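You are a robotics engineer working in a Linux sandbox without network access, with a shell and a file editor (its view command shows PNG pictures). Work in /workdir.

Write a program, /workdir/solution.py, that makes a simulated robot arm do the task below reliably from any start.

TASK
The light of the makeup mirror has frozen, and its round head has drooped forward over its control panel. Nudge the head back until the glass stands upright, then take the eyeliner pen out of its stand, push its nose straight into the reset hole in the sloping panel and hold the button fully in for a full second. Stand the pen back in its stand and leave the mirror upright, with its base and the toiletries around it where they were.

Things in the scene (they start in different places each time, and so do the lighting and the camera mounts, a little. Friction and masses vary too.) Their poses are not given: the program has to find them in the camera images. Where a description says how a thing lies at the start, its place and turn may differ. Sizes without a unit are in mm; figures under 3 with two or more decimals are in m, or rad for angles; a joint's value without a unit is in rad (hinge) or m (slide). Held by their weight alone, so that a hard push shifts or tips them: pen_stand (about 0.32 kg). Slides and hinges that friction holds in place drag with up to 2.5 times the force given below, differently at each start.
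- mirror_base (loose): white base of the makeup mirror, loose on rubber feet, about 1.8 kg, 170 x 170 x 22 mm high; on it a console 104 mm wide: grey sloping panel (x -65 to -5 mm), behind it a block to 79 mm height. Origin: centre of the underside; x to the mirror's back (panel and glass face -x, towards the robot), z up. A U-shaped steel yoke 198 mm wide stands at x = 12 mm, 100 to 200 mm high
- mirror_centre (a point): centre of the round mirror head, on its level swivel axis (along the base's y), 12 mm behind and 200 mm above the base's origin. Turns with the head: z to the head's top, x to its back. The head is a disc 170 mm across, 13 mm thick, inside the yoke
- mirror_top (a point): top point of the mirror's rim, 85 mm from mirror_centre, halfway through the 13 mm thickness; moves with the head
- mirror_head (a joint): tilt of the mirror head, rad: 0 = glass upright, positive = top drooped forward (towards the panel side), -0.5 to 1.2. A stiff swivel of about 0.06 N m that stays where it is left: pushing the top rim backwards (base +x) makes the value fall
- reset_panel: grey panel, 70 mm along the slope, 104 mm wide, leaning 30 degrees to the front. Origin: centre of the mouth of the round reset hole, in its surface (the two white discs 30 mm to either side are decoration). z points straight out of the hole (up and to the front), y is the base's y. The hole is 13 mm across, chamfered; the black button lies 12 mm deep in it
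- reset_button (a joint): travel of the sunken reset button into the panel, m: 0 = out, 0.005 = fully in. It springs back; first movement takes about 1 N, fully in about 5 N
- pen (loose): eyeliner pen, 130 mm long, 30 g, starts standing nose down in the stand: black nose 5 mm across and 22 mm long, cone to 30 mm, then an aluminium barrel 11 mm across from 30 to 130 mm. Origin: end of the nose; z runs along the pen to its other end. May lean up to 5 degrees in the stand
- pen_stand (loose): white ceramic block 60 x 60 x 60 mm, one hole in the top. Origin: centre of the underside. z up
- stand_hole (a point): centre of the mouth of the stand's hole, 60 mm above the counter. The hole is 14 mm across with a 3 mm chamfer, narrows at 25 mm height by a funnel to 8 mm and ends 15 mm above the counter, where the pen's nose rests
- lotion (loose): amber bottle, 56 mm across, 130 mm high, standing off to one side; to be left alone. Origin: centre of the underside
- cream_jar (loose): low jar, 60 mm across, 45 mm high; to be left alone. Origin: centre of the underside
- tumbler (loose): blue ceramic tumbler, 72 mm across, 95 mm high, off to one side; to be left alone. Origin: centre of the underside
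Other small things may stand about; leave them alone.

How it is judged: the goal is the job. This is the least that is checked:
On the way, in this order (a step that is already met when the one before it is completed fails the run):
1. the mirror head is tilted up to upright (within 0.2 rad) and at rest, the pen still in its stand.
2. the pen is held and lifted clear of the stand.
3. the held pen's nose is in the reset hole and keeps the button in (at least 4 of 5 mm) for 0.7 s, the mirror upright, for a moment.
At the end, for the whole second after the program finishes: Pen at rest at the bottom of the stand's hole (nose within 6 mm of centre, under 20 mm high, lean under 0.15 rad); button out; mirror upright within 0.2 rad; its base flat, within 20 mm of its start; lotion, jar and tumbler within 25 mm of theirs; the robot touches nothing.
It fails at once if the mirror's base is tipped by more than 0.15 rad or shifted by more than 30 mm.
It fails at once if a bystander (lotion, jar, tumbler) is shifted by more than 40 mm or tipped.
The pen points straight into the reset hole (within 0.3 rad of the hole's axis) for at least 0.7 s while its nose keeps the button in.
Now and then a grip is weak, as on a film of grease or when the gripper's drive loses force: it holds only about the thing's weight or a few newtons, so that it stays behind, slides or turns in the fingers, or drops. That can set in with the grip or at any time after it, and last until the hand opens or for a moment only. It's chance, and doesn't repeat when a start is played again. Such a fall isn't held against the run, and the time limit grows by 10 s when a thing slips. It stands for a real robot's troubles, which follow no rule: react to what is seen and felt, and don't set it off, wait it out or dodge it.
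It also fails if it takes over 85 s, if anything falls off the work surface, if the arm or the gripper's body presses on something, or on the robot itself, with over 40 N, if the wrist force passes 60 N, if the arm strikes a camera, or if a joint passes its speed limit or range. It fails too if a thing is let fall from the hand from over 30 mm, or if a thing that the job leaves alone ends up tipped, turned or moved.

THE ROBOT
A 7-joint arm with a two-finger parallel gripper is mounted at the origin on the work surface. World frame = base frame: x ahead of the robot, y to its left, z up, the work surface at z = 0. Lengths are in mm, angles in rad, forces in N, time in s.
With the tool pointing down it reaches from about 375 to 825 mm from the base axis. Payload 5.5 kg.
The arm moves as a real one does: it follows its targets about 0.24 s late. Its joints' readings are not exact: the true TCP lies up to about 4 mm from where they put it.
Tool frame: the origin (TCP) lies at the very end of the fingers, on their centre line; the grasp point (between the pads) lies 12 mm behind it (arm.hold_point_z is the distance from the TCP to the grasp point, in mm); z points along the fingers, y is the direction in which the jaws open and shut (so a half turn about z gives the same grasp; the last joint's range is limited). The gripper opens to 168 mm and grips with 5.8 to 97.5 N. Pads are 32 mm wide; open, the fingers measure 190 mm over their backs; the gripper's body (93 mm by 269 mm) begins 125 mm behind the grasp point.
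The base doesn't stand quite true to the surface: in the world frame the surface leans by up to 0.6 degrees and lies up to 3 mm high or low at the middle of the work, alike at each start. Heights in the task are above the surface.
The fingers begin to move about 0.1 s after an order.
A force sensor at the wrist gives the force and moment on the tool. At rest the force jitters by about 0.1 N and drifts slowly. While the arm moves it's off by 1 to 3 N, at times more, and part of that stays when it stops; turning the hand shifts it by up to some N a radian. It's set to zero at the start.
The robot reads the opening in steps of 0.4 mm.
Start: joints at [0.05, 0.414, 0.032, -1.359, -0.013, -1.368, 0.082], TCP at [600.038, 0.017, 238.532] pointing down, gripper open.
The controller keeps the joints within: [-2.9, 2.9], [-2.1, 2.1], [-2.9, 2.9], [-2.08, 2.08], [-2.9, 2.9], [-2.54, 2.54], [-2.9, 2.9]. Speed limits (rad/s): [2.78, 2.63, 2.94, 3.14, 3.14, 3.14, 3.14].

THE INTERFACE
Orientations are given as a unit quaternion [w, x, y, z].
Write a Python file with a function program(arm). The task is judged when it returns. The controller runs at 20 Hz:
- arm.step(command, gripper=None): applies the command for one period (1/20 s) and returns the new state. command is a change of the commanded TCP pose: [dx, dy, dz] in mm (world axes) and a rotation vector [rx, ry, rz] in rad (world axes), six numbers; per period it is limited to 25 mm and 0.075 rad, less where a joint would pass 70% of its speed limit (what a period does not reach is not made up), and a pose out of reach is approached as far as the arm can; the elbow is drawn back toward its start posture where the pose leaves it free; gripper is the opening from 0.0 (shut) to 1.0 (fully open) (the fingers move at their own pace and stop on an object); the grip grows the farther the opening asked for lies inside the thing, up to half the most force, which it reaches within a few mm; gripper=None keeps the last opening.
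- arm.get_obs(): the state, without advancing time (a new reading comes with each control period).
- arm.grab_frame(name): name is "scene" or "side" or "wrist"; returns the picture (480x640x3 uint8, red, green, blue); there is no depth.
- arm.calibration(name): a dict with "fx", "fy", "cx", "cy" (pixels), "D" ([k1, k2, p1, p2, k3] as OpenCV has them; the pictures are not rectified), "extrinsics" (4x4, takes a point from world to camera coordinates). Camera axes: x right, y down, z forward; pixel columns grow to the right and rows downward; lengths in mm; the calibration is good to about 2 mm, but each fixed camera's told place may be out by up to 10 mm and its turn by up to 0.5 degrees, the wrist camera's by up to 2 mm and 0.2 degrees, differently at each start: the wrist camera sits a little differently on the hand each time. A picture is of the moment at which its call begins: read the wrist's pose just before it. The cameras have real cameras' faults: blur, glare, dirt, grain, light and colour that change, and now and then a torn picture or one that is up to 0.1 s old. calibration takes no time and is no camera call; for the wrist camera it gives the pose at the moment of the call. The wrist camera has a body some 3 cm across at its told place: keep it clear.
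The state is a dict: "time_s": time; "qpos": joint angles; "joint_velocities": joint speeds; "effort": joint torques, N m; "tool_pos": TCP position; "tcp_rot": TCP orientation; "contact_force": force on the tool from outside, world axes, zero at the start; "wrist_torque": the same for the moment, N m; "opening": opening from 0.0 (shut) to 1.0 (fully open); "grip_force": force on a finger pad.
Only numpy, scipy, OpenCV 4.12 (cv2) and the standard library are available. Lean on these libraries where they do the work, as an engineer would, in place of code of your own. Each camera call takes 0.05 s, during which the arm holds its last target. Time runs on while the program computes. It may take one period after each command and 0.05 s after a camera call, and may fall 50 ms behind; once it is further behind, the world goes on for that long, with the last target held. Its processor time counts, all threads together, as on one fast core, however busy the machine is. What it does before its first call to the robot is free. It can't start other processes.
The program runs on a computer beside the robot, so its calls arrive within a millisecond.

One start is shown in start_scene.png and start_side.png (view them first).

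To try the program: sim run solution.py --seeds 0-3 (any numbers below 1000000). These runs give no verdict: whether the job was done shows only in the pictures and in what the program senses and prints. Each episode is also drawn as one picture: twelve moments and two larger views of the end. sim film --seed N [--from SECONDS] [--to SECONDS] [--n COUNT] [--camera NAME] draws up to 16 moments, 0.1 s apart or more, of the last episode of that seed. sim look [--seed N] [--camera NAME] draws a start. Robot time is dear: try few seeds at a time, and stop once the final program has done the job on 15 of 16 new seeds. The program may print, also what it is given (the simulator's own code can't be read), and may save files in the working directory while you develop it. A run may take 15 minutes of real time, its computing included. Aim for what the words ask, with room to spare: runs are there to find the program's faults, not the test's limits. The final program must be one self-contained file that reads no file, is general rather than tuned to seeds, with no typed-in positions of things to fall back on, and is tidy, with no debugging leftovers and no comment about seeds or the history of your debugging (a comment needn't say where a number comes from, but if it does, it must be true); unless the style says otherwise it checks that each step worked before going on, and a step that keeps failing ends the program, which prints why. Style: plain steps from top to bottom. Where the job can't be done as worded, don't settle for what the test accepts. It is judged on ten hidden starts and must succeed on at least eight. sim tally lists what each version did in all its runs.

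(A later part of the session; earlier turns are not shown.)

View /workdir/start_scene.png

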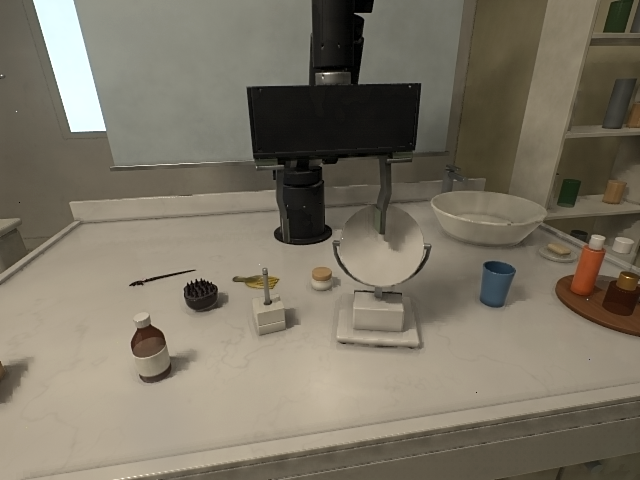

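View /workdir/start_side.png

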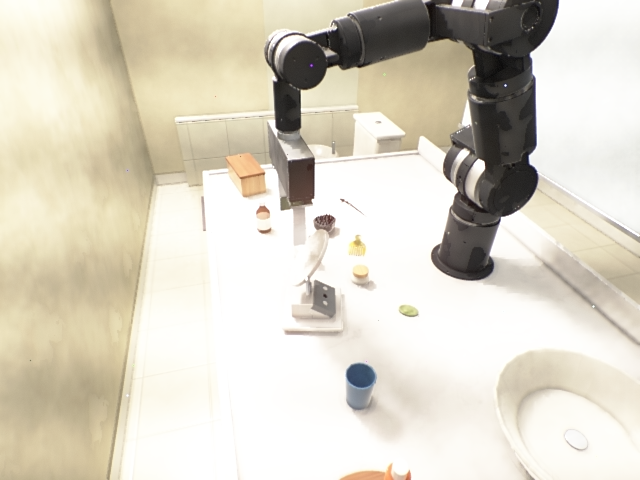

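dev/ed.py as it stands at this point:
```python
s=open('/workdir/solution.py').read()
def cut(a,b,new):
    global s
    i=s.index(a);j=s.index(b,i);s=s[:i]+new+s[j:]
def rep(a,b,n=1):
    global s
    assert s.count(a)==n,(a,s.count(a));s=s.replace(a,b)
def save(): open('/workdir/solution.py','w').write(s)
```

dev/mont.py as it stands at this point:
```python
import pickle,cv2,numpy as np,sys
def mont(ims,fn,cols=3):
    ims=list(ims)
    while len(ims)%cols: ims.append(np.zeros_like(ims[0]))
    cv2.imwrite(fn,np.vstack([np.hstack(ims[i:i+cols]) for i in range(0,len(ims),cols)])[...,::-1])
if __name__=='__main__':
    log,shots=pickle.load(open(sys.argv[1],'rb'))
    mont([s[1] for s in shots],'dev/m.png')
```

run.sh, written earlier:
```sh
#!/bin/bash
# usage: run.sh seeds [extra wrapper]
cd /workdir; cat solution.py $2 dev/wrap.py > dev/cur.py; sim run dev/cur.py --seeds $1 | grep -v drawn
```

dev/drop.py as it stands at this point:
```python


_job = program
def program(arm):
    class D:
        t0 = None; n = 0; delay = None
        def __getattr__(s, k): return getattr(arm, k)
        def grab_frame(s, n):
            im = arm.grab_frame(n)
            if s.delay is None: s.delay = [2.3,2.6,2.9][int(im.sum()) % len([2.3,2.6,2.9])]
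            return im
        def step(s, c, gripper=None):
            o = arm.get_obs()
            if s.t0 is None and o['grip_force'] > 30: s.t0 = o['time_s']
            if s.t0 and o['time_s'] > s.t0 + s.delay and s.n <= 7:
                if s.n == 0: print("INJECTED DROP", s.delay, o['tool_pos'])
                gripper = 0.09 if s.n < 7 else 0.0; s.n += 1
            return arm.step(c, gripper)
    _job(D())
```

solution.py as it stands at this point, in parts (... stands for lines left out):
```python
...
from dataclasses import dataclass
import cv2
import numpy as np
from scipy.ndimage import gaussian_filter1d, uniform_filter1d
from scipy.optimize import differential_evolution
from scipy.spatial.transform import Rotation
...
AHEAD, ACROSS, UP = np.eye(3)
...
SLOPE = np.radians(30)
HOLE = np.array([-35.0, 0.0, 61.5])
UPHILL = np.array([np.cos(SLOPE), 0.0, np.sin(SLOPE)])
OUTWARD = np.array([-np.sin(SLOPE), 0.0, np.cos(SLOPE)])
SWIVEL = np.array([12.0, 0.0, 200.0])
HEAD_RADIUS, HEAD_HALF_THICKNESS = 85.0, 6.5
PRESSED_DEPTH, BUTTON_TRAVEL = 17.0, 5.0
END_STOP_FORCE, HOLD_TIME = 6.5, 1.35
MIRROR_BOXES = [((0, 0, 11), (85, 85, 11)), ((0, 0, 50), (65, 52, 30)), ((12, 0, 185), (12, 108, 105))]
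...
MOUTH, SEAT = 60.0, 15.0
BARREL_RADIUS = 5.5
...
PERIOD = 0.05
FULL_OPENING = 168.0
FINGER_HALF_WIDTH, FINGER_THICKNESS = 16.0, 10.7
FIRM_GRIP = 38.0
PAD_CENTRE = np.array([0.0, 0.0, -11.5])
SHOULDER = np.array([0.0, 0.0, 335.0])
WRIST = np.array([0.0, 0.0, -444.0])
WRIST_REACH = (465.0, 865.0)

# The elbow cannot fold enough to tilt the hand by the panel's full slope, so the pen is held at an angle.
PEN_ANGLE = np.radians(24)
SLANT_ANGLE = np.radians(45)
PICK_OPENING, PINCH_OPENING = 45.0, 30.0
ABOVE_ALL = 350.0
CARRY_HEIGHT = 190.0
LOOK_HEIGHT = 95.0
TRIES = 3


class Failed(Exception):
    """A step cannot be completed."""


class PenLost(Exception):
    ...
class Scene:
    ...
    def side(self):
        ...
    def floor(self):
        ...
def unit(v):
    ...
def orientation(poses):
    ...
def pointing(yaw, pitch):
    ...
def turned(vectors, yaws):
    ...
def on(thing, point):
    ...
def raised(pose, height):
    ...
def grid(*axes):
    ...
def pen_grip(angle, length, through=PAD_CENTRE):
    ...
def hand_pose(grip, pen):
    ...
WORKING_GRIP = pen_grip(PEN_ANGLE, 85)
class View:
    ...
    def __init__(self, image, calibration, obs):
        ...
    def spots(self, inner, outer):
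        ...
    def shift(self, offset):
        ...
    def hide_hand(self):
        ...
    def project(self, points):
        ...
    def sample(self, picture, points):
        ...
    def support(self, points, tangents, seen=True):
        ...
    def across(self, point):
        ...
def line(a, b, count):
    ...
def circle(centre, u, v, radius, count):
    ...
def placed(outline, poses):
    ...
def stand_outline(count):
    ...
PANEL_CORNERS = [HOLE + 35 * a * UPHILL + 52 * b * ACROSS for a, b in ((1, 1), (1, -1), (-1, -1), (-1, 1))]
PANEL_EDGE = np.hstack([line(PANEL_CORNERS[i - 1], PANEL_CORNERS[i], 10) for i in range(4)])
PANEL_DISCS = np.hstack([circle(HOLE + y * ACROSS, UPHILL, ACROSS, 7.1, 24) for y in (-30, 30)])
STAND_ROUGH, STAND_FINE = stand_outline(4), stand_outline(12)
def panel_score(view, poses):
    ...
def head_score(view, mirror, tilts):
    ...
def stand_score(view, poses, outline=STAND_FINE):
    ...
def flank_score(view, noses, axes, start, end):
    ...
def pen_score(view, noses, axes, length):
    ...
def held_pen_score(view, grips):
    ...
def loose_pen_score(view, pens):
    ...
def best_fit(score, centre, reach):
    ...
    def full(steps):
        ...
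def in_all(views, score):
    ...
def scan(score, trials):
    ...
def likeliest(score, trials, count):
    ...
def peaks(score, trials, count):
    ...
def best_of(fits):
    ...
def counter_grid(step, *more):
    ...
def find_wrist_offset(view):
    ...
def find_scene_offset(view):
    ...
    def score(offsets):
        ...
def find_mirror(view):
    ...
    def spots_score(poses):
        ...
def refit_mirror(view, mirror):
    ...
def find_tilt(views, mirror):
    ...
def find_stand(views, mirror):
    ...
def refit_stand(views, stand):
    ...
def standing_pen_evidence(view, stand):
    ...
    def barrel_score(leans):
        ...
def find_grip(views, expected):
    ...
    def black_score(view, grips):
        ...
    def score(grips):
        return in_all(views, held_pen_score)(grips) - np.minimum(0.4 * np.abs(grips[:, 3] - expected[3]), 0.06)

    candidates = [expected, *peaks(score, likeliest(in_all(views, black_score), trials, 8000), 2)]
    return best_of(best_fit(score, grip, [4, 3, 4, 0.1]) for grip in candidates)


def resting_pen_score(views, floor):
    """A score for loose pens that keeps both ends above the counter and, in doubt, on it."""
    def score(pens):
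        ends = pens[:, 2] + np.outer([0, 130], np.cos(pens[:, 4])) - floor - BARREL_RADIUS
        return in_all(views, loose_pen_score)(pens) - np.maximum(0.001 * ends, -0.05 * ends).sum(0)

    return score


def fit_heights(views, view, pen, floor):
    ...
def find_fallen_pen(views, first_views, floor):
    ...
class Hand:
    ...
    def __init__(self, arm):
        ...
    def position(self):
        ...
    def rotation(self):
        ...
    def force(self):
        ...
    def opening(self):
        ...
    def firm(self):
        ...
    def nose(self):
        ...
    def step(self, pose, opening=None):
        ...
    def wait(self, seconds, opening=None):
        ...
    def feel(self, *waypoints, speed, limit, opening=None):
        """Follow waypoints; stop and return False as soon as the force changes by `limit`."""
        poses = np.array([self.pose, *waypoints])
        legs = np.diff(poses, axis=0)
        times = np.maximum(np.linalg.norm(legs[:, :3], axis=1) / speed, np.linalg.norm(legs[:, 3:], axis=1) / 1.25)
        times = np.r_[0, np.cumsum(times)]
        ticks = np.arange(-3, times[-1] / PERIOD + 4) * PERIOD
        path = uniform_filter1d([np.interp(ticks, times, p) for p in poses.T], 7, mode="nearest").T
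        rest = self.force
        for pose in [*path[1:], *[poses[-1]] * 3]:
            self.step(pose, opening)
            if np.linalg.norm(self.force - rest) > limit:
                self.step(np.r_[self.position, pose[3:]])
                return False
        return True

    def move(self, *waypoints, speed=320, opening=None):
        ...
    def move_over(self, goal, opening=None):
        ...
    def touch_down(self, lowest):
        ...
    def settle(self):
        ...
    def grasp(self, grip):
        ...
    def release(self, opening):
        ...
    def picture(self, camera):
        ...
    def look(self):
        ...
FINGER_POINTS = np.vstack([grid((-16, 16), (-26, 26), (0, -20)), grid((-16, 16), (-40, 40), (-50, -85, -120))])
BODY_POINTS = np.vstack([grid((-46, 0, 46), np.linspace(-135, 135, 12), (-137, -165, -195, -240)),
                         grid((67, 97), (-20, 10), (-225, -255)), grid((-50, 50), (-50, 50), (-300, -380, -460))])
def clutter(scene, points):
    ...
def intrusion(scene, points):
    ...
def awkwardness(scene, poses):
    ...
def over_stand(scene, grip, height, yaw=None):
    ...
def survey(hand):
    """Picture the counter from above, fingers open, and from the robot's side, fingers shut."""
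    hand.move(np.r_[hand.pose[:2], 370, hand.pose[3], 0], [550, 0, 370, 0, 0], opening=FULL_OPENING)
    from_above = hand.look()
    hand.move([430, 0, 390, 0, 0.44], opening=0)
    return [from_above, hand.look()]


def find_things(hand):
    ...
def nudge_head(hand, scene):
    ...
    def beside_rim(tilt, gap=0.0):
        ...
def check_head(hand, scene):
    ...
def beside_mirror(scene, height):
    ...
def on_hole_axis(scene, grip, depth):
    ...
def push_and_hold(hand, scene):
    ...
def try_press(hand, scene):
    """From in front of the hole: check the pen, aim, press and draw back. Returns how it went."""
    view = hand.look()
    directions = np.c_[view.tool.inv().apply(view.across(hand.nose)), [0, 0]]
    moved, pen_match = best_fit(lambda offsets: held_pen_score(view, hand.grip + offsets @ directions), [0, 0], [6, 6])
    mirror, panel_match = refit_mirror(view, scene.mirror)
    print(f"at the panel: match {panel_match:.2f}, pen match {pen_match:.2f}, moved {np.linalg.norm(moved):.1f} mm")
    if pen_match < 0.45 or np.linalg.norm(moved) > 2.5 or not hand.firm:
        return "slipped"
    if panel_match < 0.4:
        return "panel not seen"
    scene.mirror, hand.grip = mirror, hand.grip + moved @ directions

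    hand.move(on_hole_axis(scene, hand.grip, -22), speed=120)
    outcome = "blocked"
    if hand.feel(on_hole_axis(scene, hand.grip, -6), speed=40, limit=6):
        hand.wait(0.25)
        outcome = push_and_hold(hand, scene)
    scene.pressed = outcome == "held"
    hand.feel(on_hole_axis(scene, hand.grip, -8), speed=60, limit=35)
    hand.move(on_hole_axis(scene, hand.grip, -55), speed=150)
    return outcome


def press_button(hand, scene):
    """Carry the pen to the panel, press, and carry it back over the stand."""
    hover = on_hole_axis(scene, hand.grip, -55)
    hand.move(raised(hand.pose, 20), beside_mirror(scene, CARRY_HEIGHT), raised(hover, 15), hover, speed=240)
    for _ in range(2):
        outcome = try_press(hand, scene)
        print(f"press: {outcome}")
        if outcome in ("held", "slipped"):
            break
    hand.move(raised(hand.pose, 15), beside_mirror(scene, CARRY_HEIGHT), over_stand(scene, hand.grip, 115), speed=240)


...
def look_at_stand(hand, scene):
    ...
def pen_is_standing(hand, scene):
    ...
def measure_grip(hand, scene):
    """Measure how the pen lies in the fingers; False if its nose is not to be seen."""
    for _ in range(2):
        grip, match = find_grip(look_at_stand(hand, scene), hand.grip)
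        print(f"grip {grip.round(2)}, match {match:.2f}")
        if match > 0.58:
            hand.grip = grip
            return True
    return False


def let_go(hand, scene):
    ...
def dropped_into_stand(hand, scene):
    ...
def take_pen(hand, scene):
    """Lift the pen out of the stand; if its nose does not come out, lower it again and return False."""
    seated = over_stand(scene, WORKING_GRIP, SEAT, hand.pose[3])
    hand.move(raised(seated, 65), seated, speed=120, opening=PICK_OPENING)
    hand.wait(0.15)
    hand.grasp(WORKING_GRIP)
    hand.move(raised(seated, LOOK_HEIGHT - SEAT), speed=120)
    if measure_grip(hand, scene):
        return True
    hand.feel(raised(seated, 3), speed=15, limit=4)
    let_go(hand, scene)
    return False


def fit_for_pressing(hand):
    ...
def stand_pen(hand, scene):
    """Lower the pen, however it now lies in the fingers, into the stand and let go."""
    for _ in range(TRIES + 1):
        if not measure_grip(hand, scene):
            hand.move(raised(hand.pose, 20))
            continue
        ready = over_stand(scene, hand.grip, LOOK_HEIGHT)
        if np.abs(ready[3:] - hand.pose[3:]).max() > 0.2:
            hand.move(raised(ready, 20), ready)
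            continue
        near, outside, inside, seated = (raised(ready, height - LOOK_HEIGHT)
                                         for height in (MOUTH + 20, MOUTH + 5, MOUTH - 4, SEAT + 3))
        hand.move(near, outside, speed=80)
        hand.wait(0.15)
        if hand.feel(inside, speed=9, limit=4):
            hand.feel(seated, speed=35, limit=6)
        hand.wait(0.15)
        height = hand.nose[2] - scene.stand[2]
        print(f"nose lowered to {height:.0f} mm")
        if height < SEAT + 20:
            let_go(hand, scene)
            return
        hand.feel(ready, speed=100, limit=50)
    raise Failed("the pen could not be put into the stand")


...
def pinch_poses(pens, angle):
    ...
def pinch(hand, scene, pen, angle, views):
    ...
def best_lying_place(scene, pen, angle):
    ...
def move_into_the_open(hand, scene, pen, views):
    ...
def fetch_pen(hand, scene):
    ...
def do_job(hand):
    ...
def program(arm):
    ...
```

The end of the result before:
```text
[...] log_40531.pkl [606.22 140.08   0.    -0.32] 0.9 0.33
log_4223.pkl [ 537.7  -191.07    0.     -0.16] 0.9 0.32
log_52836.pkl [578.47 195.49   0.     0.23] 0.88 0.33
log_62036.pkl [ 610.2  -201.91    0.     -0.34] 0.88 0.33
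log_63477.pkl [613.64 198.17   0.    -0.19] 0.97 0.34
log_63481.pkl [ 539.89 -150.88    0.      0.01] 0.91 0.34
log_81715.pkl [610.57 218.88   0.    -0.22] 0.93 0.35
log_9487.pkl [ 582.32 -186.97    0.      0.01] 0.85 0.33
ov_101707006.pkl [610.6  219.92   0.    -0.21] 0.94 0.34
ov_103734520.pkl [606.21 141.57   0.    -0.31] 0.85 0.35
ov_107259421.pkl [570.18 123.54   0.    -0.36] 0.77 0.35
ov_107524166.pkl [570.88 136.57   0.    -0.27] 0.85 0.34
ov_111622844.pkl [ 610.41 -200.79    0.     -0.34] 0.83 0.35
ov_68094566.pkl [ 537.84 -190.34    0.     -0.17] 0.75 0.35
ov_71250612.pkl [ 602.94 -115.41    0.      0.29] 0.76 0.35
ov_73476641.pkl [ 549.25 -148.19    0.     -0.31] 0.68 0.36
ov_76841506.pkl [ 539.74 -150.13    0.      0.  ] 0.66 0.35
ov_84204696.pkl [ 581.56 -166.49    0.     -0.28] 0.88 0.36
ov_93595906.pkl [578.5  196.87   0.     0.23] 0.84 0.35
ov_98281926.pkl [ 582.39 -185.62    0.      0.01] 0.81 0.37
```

```bash
cd /workdir/dev; python3 - <<'E'
from ed import *
rep('''    hand.move(np.r_[hand.pose[:2], 370, hand.pose[3], 0], [550, 0, 370, 0, 0], opening=FULL_OPENING)
''','''    hand.move(raised(hand.pose, 60), np.r_[hand.pose[:2], 370, hand.pose[3], 0])
    hand.move([550, 0, 370, 0, 0], opening=FULL_OPENING)
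''')
save()
E
./run.sh 14-21 | grep -v "printed\|done:"
```

```text
seed 14: ran (37.6 s, 1.25 s of it while the program computed)
  peaks (forces smoothed over 0.04 s; joint_speed as a share of its limit): {'wrist_N': 15.99, 'joint_speed': 0.54}
    [3.9] mirror match 0.88, tilt 0.42 (match 0.36), stand match 0.67
    [9.5] head tilt 0.01 (match 0.38, panel 0.88)
    [12.0] evidence that the pen is in the stand: 0.72
    [15.6] grip [35.35  0.55 64.39  0.41], match 0.94
    [18.4] at the panel: match 0.88, pen match 0.74, moved 0.2 mm
    [25.5] button held in for 1.4 s at 15.9 N, 19.1 mm deep
    [27.2] press: held
    [30.2] grip [35.79  0.56 64.82  0.41], match 0.96
    [34.6] nose lowered to 19 mm
    [36.2] evidence that the pen is in the stand: 0.70
    [36.2] LOG 79228
seed 15: ran (39.21 s, 1.36 s of it while the program computed)
  peaks (forces smoothed over 0.04 s; joint_speed as a share of its limit): {'wrist_N': 11.17, 'joint_speed': 0.54}
    [3.9] mirror match 0.91, tilt 0.67 (match 0.31), stand match 0.60
    [10.4] head tilt 0.00 (match 0.43, panel 0.87)
    [13.0] evidence that the pen is in the stand: 0.53
    [16.7] grip [34.08 -0.03 63.99  0.4 ], match 0.80
    [19.7] at the panel: match 0.95, pen match 0.59, moved 1.1 mm
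    [26.9] button held in for 1.4 s at 9.6 N, 20.2 mm deep
    [28.6] press: held
    [31.8] grip [34.23 -0.   64.23  0.4 ], match 0.73
    [36.2] nose lowered to 19 mm
    [37.9] evidence that the pen is in the stand: 0.48
    [37.9] LOG 25250
seed 16: ran (37.45 s, 1.25 s of it while the program computed)
  peaks (forces smoothed over 0.04 s; joint_speed as a share of its limit): {'wrist_N': 18.29, 'joint_speed': 0.54}
    [3.9] mirror match 0.93, tilt 0.53 (match 0.35), stand match 0.47
    [9.8] head tilt 0.05 (match 0.37, panel 0.84)
    [12.2] evidence that the pen is in the stand: 0.74
    [15.8] grip [35.54  0.36 65.59  0.42], match 0.94
    [18.4] at the panel: match 0.89, pen match 0.85, moved 0.0 mm
    [25.6] button held in for 1.4 s at 9.4 N, 19.8 mm deep
    [27.3] press: held
    [30.0] grip [35.74  0.35 65.73  0.42], match 0.95
    [34.4] nose lowered to 19 mm
    [36.1] evidence that the pen is in the stand: 0.73
    [36.1] LOG 47192
seed 17: ran (38.18 s, 1.32 s of it while the program computed)
  peaks (forces smoothed over 0.04 s; joint_speed as a share of its limit): {'wrist_N': 11.04, 'joint_speed': 0.54}
    [3.9] mirror match 0.97, tilt 0.69 (match 0.43), stand match 0.69
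    [10.5] head tilt -0.05 (match 0.29, panel 0.87)
    [12.8] evidence that the pen is in the stand: 0.76
    [16.5] grip [33.98  0.05 63.09  0.4 ], match 0.85
    [18.9] at the panel: match 0.95, pen match 0.80, moved 1.1 mm
    [26.4] button held in for 1.4 s at 9.6 N, 21.3 mm deep
    [28.1] press: held
    [30.7] grip [33.63  0.12 62.97  0.39], match 0.88
    [35.1] nose lowered to 19 mm
    [36.8] evidence that the pen is in the stand: 0.77
    [36.8] LOG 93
seed 18: ran (37.22 s, 1.27 s of it while the program computed)
  peaks (forces smoothed over 0.04 s; joint_speed as a share of its limit): {'wrist_N': 19.39, 'joint_speed': 0.54}
    [3.9] mirror match 0.82, tilt 0.48 (match 0.34), stand match 0.49
    [9.7] head tilt 0.06 (match 0.42, panel 0.90)
    [12.4] evidence that the pen is in the stand: 0.28
    [16.0] grip [35.46  0.41 61.69  0.42], match 0.67
    [18.6] at the panel: match 0.95, pen match 0.69, moved 0.5 mm
    [25.4] button held in for 1.4 s at 9.0 N, 18.0 mm deep
    [27.1] press: held
    [29.8] grip [36.12  0.42 62.74  0.42], match 0.76
    [34.2] nose lowered to 19 mm
    [35.9] evidence that the pen is in the stand: 0.15
    [35.9] LOG 98300
seed 19: ran (37.56 s, 1.26 s of it while the program computed)
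  peaks (forces smoothed over 0.04 s; joint_speed as a share of its limit): {'wrist_N': 11.04, 'joint_speed': 0.54}
    [3.8] mirror match 0.96, tilt 0.54 (match 0.38), stand match 0.54
    [10.0] head tilt -0.04 (match 0.41, panel 0.87)
    [12.5] evidence that the pen is in the stand: 0.67
    [16.2] grip [33.11  0.09 63.85  0.39], match 0.75
    [18.7] at the panel: match 0.88, pen match 0.79, moved 0.7 mm
    [25.8] button held in for 1.4 s at 9.8 N, 18.3 mm deep
    [27.5] press: held
    [30.1] grip [33.75  0.14 64.39  0.39], match 0.77
    [34.5] nose lowered to 19 mm
    [36.2] evidence that the pen is in the stand: 0.49
    [36.2] LOG 72543
seed 20: ran (37.14 s, 1.29 s of it while the program computed)
  peaks (forces smoothed over 0.04 s; joint_speed as a share of its limit): {'wrist_N': 18.28, 'joint_speed': 0.54}
    [3.9] mirror match 0.92, tilt 0.61 (match 0.39), stand match 0.66
    [10.2] head tilt 0.04 (match 0.37, panel 0.84)
    [12.6] evidence that the pen is in the stand: 0.71
    [16.2] grip [35.84  0.17 64.65  0.42], match 0.89
    [18.6] at the panel: match 0.96, pen match 0.87, moved 0.1 mm
    [25.5] button held in for 1.4 s at 15.4 N, 20.1 mm deep
    [27.2] press: held
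    [29.7] grip [36.78  0.07 64.97  0.41], match 0.86
    [34.1] nose lowered to 19 mm
    [35.8] evidence that the pen is in the stand: 0.68
    [35.8] LOG 82652
seed 21: ran (37.35 s, 1.25 s of it while the program computed)
  peaks (forces smoothed over 0.04 s; joint_speed as a share of its limit): {'wrist_N': 10.12, 'joint_speed': 0.54}
    [3.9] mirror match 0.90, tilt 0.58 (match 0.45), stand match 0.72
    [10.2] head tilt -0.03 (match 0.43, panel 0.85)
    [12.3] evidence that the pen is in the stand: 0.84
    [15.9] grip [33.76  0.17 63.2   0.4 ], match 0.85
    [18.3] at the panel: match 0.89, pen match 0.53, moved 1.3 mm
    [25.6] button held in for 1.4 s at 9.9 N, 20.5 mm deep
    [27.4] press: held
    [29.9] grip [33.68  0.16 63.6   0.39], match 0.89
    [34.3] nose lowered to 19 mm
    [36.0] evidence that the pen is in the stand: 0.77
    [36.0] LOG 73627
8 run
```

```bash
cd /workdir/dev; python3 - <<'E'
import sys;sys.path.insert(0,'..')
import pickle,cv2,numpy as np,glob
from solution import *
from mont import mont
ims=[]
z=lambda im:cv2.resize((im*(235/np.percentile(im,98))).clip(0,255).astype(np.uint8),(480,480),interpolation=cv2.INTER_CUBIC)
for t in (73627,25250,98300):
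    log,sh=pickle.load(open(f'log_{t}.pkl','rb'))
    S=[i for i,s in enumerate(sh) if s[0]=='scene']
    ims.append(z(sh[S[1]+1][1][130:310,240:420]));ims.append(z(sh[S[1]-1][1][130:310,240:420]))
    for k in (1,-1):
        s=sh[S[k]];v=View(*s[1:]);u=np.int32(v.project(v.tcp));ims.append(z(s[1][u[1]-25:u[1]+95,u[0]-60:u[0]+60]))
mont(ims,'m.png',4)
E
ls -t ../pics | head -8
```

View /workdir/dev/m.png

```text
film_48_21.png
film_48_20.png
film_48_19.png
film_48_18.png
film_48_17.png
film_48_16.png
film_48_15.png
film_48_14.png
```

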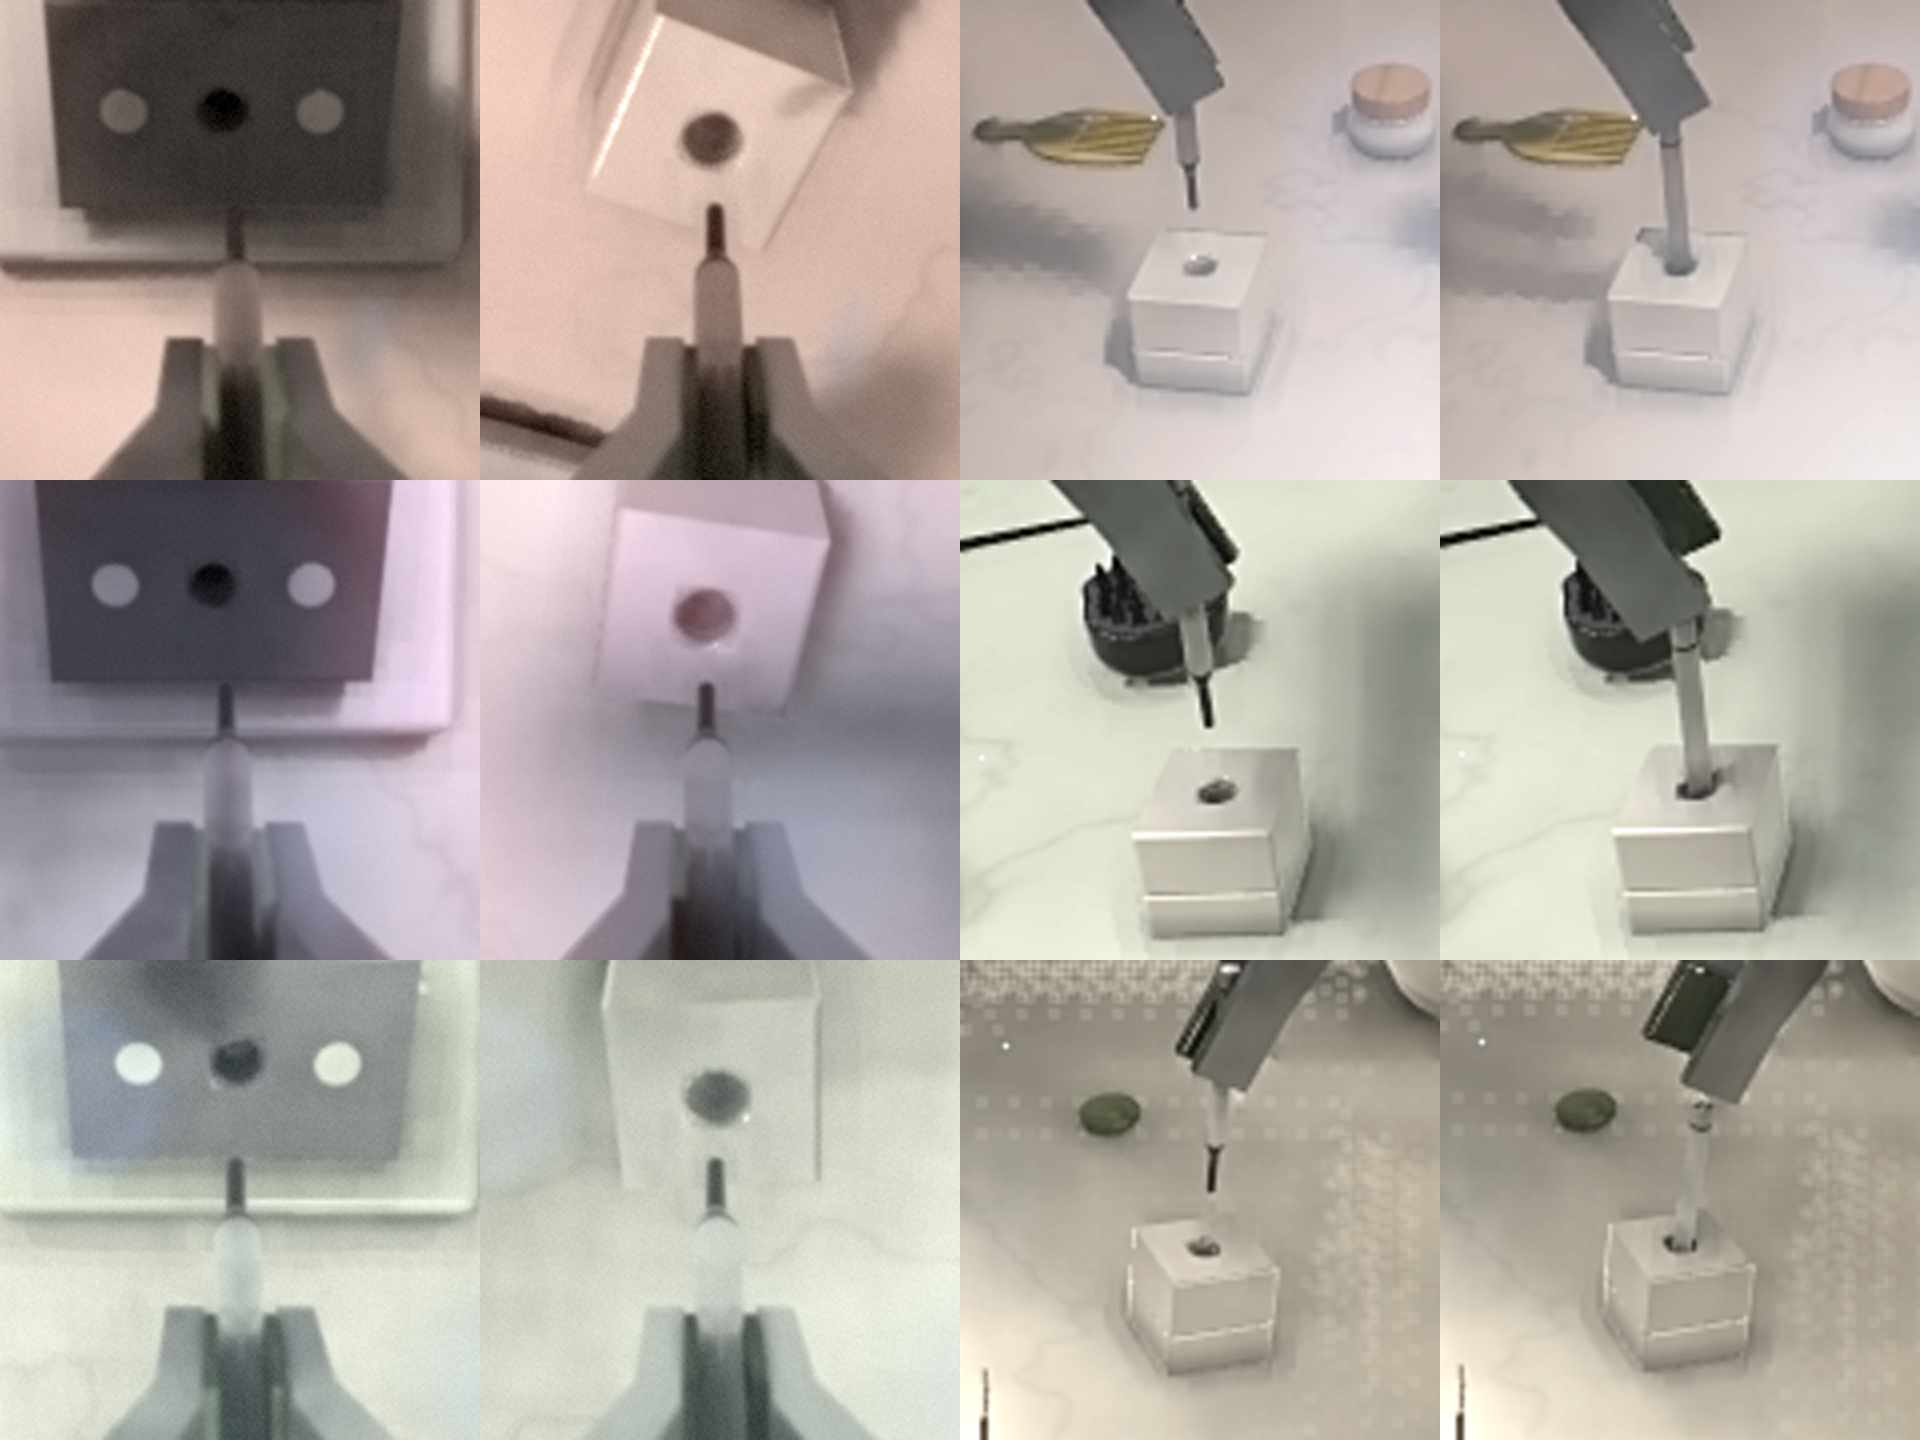

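```bash
cd /workdir/dev; python3 - <<'E'
from ed import *
cut("    directions = np.c_[view.tool.inv()","    mirror, panel_match",'''    shift, pen_match = find_grip_shift(view, hand.grip)
''')
rep("moved {np.linalg.norm(moved):.1f} mm","pen moved {np.linalg.norm(shift):.1f} mm")
rep("if pen_match < 0.45 or np.linalg.norm(moved) > 2.5 or not hand.firm:","if pen_match < 0.35 or np.linalg.norm(shift) > 2.5 or not hand.firm:")
rep("hand.grip + moved @ directions","hand.grip + shift")
rep("def resting_pen_score",'''def find_grip_shift(view, grip):
    """How far the held pen has moved across the wrist camera's picture since `grip` was measured."""
    sight = view.tool.inv().apply(view.tcp - view.eye) + grip[:3]
    directions = np.array([[*unit(np.cross(ACROSS, sight)), 0], [*ACROSS, 0]])

    def score(offsets):
        return held_pen_score(view, grip + offsets @ directions)

    start = peaks(score, grid(np.arange(-24, 24.1, 0.5), np.arange(-1, 1.1, 0.5)), 1)[0]
    offsets, match = best_fit(score, start, [0.5, 0.5])
    return offsets @ directions, match


def resting_pen_score''')
rep("hand.grip, -55)","hand.grip, -HOVER)",2)
rep("LOOK_HEIGHT = 95.0\n","LOOK_HEIGHT = 95.0\nHOVER = 70.0\n")
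rep("raised(hover, 15), hover","raised(hover, 8), hover");rep("hand.move(raised(hand.pose, 15), beside","hand.move(raised(hand.pose, 8), beside")
rep("        if match > 0.58:\n","        as_expected = np.linalg.norm(grip[:3] - hand.grip[:3]) < 7\n        if match > (0.5 if as_expected else 0.6):\n")
rep("speed=15, limit=4","speed=12, limit=4")
rep('''as soon as the force changes by `limit`."""''','''as soon as the force grows by `limit`."""''')
rep("            if np.linalg.norm(self.force - rest) > limit:\n","            if np.linalg.norm(self.force - rest) > limit and np.linalg.norm(self.force) > np.linalg.norm(rest):\n")
rep("hand.feel(on_hole_axis(scene, hand.grip, -8), speed=60, limit=35)","hand.move(on_hole_axis(scene, hand.grip, -8), speed=60)")
rep("hand.feel(ready, speed=100, limit=50)","hand.move(ready, speed=100)")
save()
E
python3 - <<'E'
s=open('drop.tpl').read()
s=s.replace("s.delay = DELAYS[int(im.sum()) % len(DELAYS)]","s.delay, s.len = DELAYS").replace("s.n <= 7","s.n <= s.len").replace("0.09 if s.n < 7","0.075 if s.n < s.len")
open('drop2.tpl','w').write(s)
E
t(){ sed "s/DELAYS/($1)/g" drop2.tpl > drop.py; ./run.sh $2 dev/drop.py | grep -v "printed\|match 0.*tilt\|head tilt"; }; t "0.8,8" 21; t "0.9,2" 15;  t "2.9,2" 18; t "14.6,8" 16
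```

```text
seed 21: ran (42.11 s, 1.06 s of it while the program computed)
  peaks (forces smoothed over 0.04 s; joint_speed as a share of its limit): {'wrist_N': 11.01, 'joint_speed': 0.54}
    [12.1] evidence that the pen is in the stand: 0.85
    [14.6] INJECTED DROP 0.8 [577.02 -99.01 116.18]
    [15.2] the pen is not in the fingers
    [17.2] evidence that the pen is in the stand: 0.77
    [20.8] grip [34.36  0.16 64.92  0.41], match 0.89
    [23.1] at the panel: match 0.88, pen match 0.71, pen moved 0.3 mm
    [30.4] button held in for 1.4 s at 9.7 N, 20.0 mm deep
    [32.2] press: held
    [34.7] grip [34.29  0.17 64.85  0.41], match 0.92
    [39.1] nose lowered to 19 mm
    [40.8] evidence that the pen is in the stand: 0.79
    [40.8] done: mirror upright, button pressed, pen back in its stand
    [40.8] LOG 73627
1 run
seed 15: ran (65.48 s, 2.27 s of it while the program computed)
  peaks (forces smoothed over 0.04 s; joint_speed as a share of its limit): {'wrist_N': 14.69, 'joint_speed': 0.54}
    [13.0] evidence that the pen is in the stand: 0.54
    [15.6] INJECTED DROP 0.9 [ 632.41 -235.07  129.28]
    [16.7] grip [ 53.14  -0.33 105.29   0.43], match 0.76
    [17.3] grip [ 53.15  -0.29 105.82   0.43], match 0.78
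    [21.5] nose lowered to 21 mm
    [23.3] evidence that the pen is in the stand: 0.39
    [26.9] grip [33.22  0.17 66.5   0.39], match 0.79
    [29.9] at the panel: match 0.92, pen match 0.76, pen moved 0.4 mm
    [29.9] press: slipped
    [33.1] grip [33.86  0.13 67.51  0.39], match 0.75
    [37.5] nose lowered to 19 mm
    [39.1] evidence that the pen is in the stand: 0.50
    [42.8] grip [34.1  -0.03 66.55  0.4 ], match 0.81
    [45.7] at the panel: match 0.92, pen match 0.76, pen moved 0.1 mm
    [53.0] button held in for 1.4 s at 9.7 N, 19.8 mm deep
    [54.9] press: held
    [58.0] grip [34.14  0.2  67.01  0.39], match 0.75
    [62.4] nose lowered to 19 mm
    [64.1] evidence that the pen is in the stand: 0.46
    [64.1] done: mirror upright, button pressed, pen back in its stand
    [64.1] LOG 25250
1 run
seed 18: ran (52.58 s, 1.72 s of it while the program computed)
  peaks (forces smoothed over 0.04 s; joint_speed as a share of its limit): {'wrist_N': 20.62, 'joint_speed': 0.54}
    [12.3] evidence that the pen is in the stand: 0.24
    [16.0] grip [35.43  0.41 61.04  0.42], match 0.67
    [17.0] INJECTED DROP 2.9 [570.81  37.55 187.1 ]
    [18.5] at the panel: match 0.97, pen match 0.52, pen moved 14.6 mm
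    [18.5] press: slipped
    [21.2] grip [ 46.74   0.63 109.06   0.41], match 0.67
    [25.4] nose lowered to 19 mm
    [27.2] evidence that the pen is in the stand: 0.19
    [30.8] grip [33.55  0.16 64.77  0.34], match 0.63
    [33.4] at the panel: match 0.92, pen match 0.63, pen moved 0.7 mm
    [40.6] button held in for 1.4 s at 7.5 N, 19.0 mm deep
    [42.4] press: held
    [45.1] grip [33.97  0.2  66.07  0.35], match 0.75
    [49.5] nose lowered to 19 mm
    [51.2] evidence that the pen is in the stand: 0.16
    [51.2] done: mirror upright, button pressed, pen back in its stand
    [51.2] LOG 98300
1 run
seed 16: ran (75.07 s, 2.42 s of it while the program computed)
  peaks (forces smoothed over 0.04 s; joint_speed as a share of its limit): {'wrist_N': 29.13, 'joint_speed': 0.56}
    [12.1] evidence that the pen is in the stand: 0.75
    [15.7] grip [35.07  0.35 65.42  0.41], match 0.94
    [18.2] at the panel: match 0.88, pen match 0.89, pen moved 0.2 mm
    [25.4] button held in for 1.4 s at 9.6 N, 18.3 mm deep
    [27.1] press: held
    [28.4] INJECTED DROP 14.6 [518.83  51.47 190.06]
    [29.0] the pen is not in the fingers
    [31.1] evidence that the pen is in the stand: -0.89
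    [36.6] fallen pen at [564.67 100.95   4.02  -3.11   1.58], match 0.82
    [39.5] fallen pen close up at [564.05 101.46   5.53  -3.11   1.59], match 0.76
    [56.9] fallen pen close up at [550.91  93.23   4.42  -1.58   1.58], match 0.74
    [67.5] grip [44.73  1.02 54.2   0.77], match 0.86
    [71.8] nose lowered to 19 mm
    [73.7] evidence that the pen is in the stand: 0.72
    [73.7] done: mirror upright, button pressed, pen back in its stand
    [73.7] LOG 47192
1 run
```

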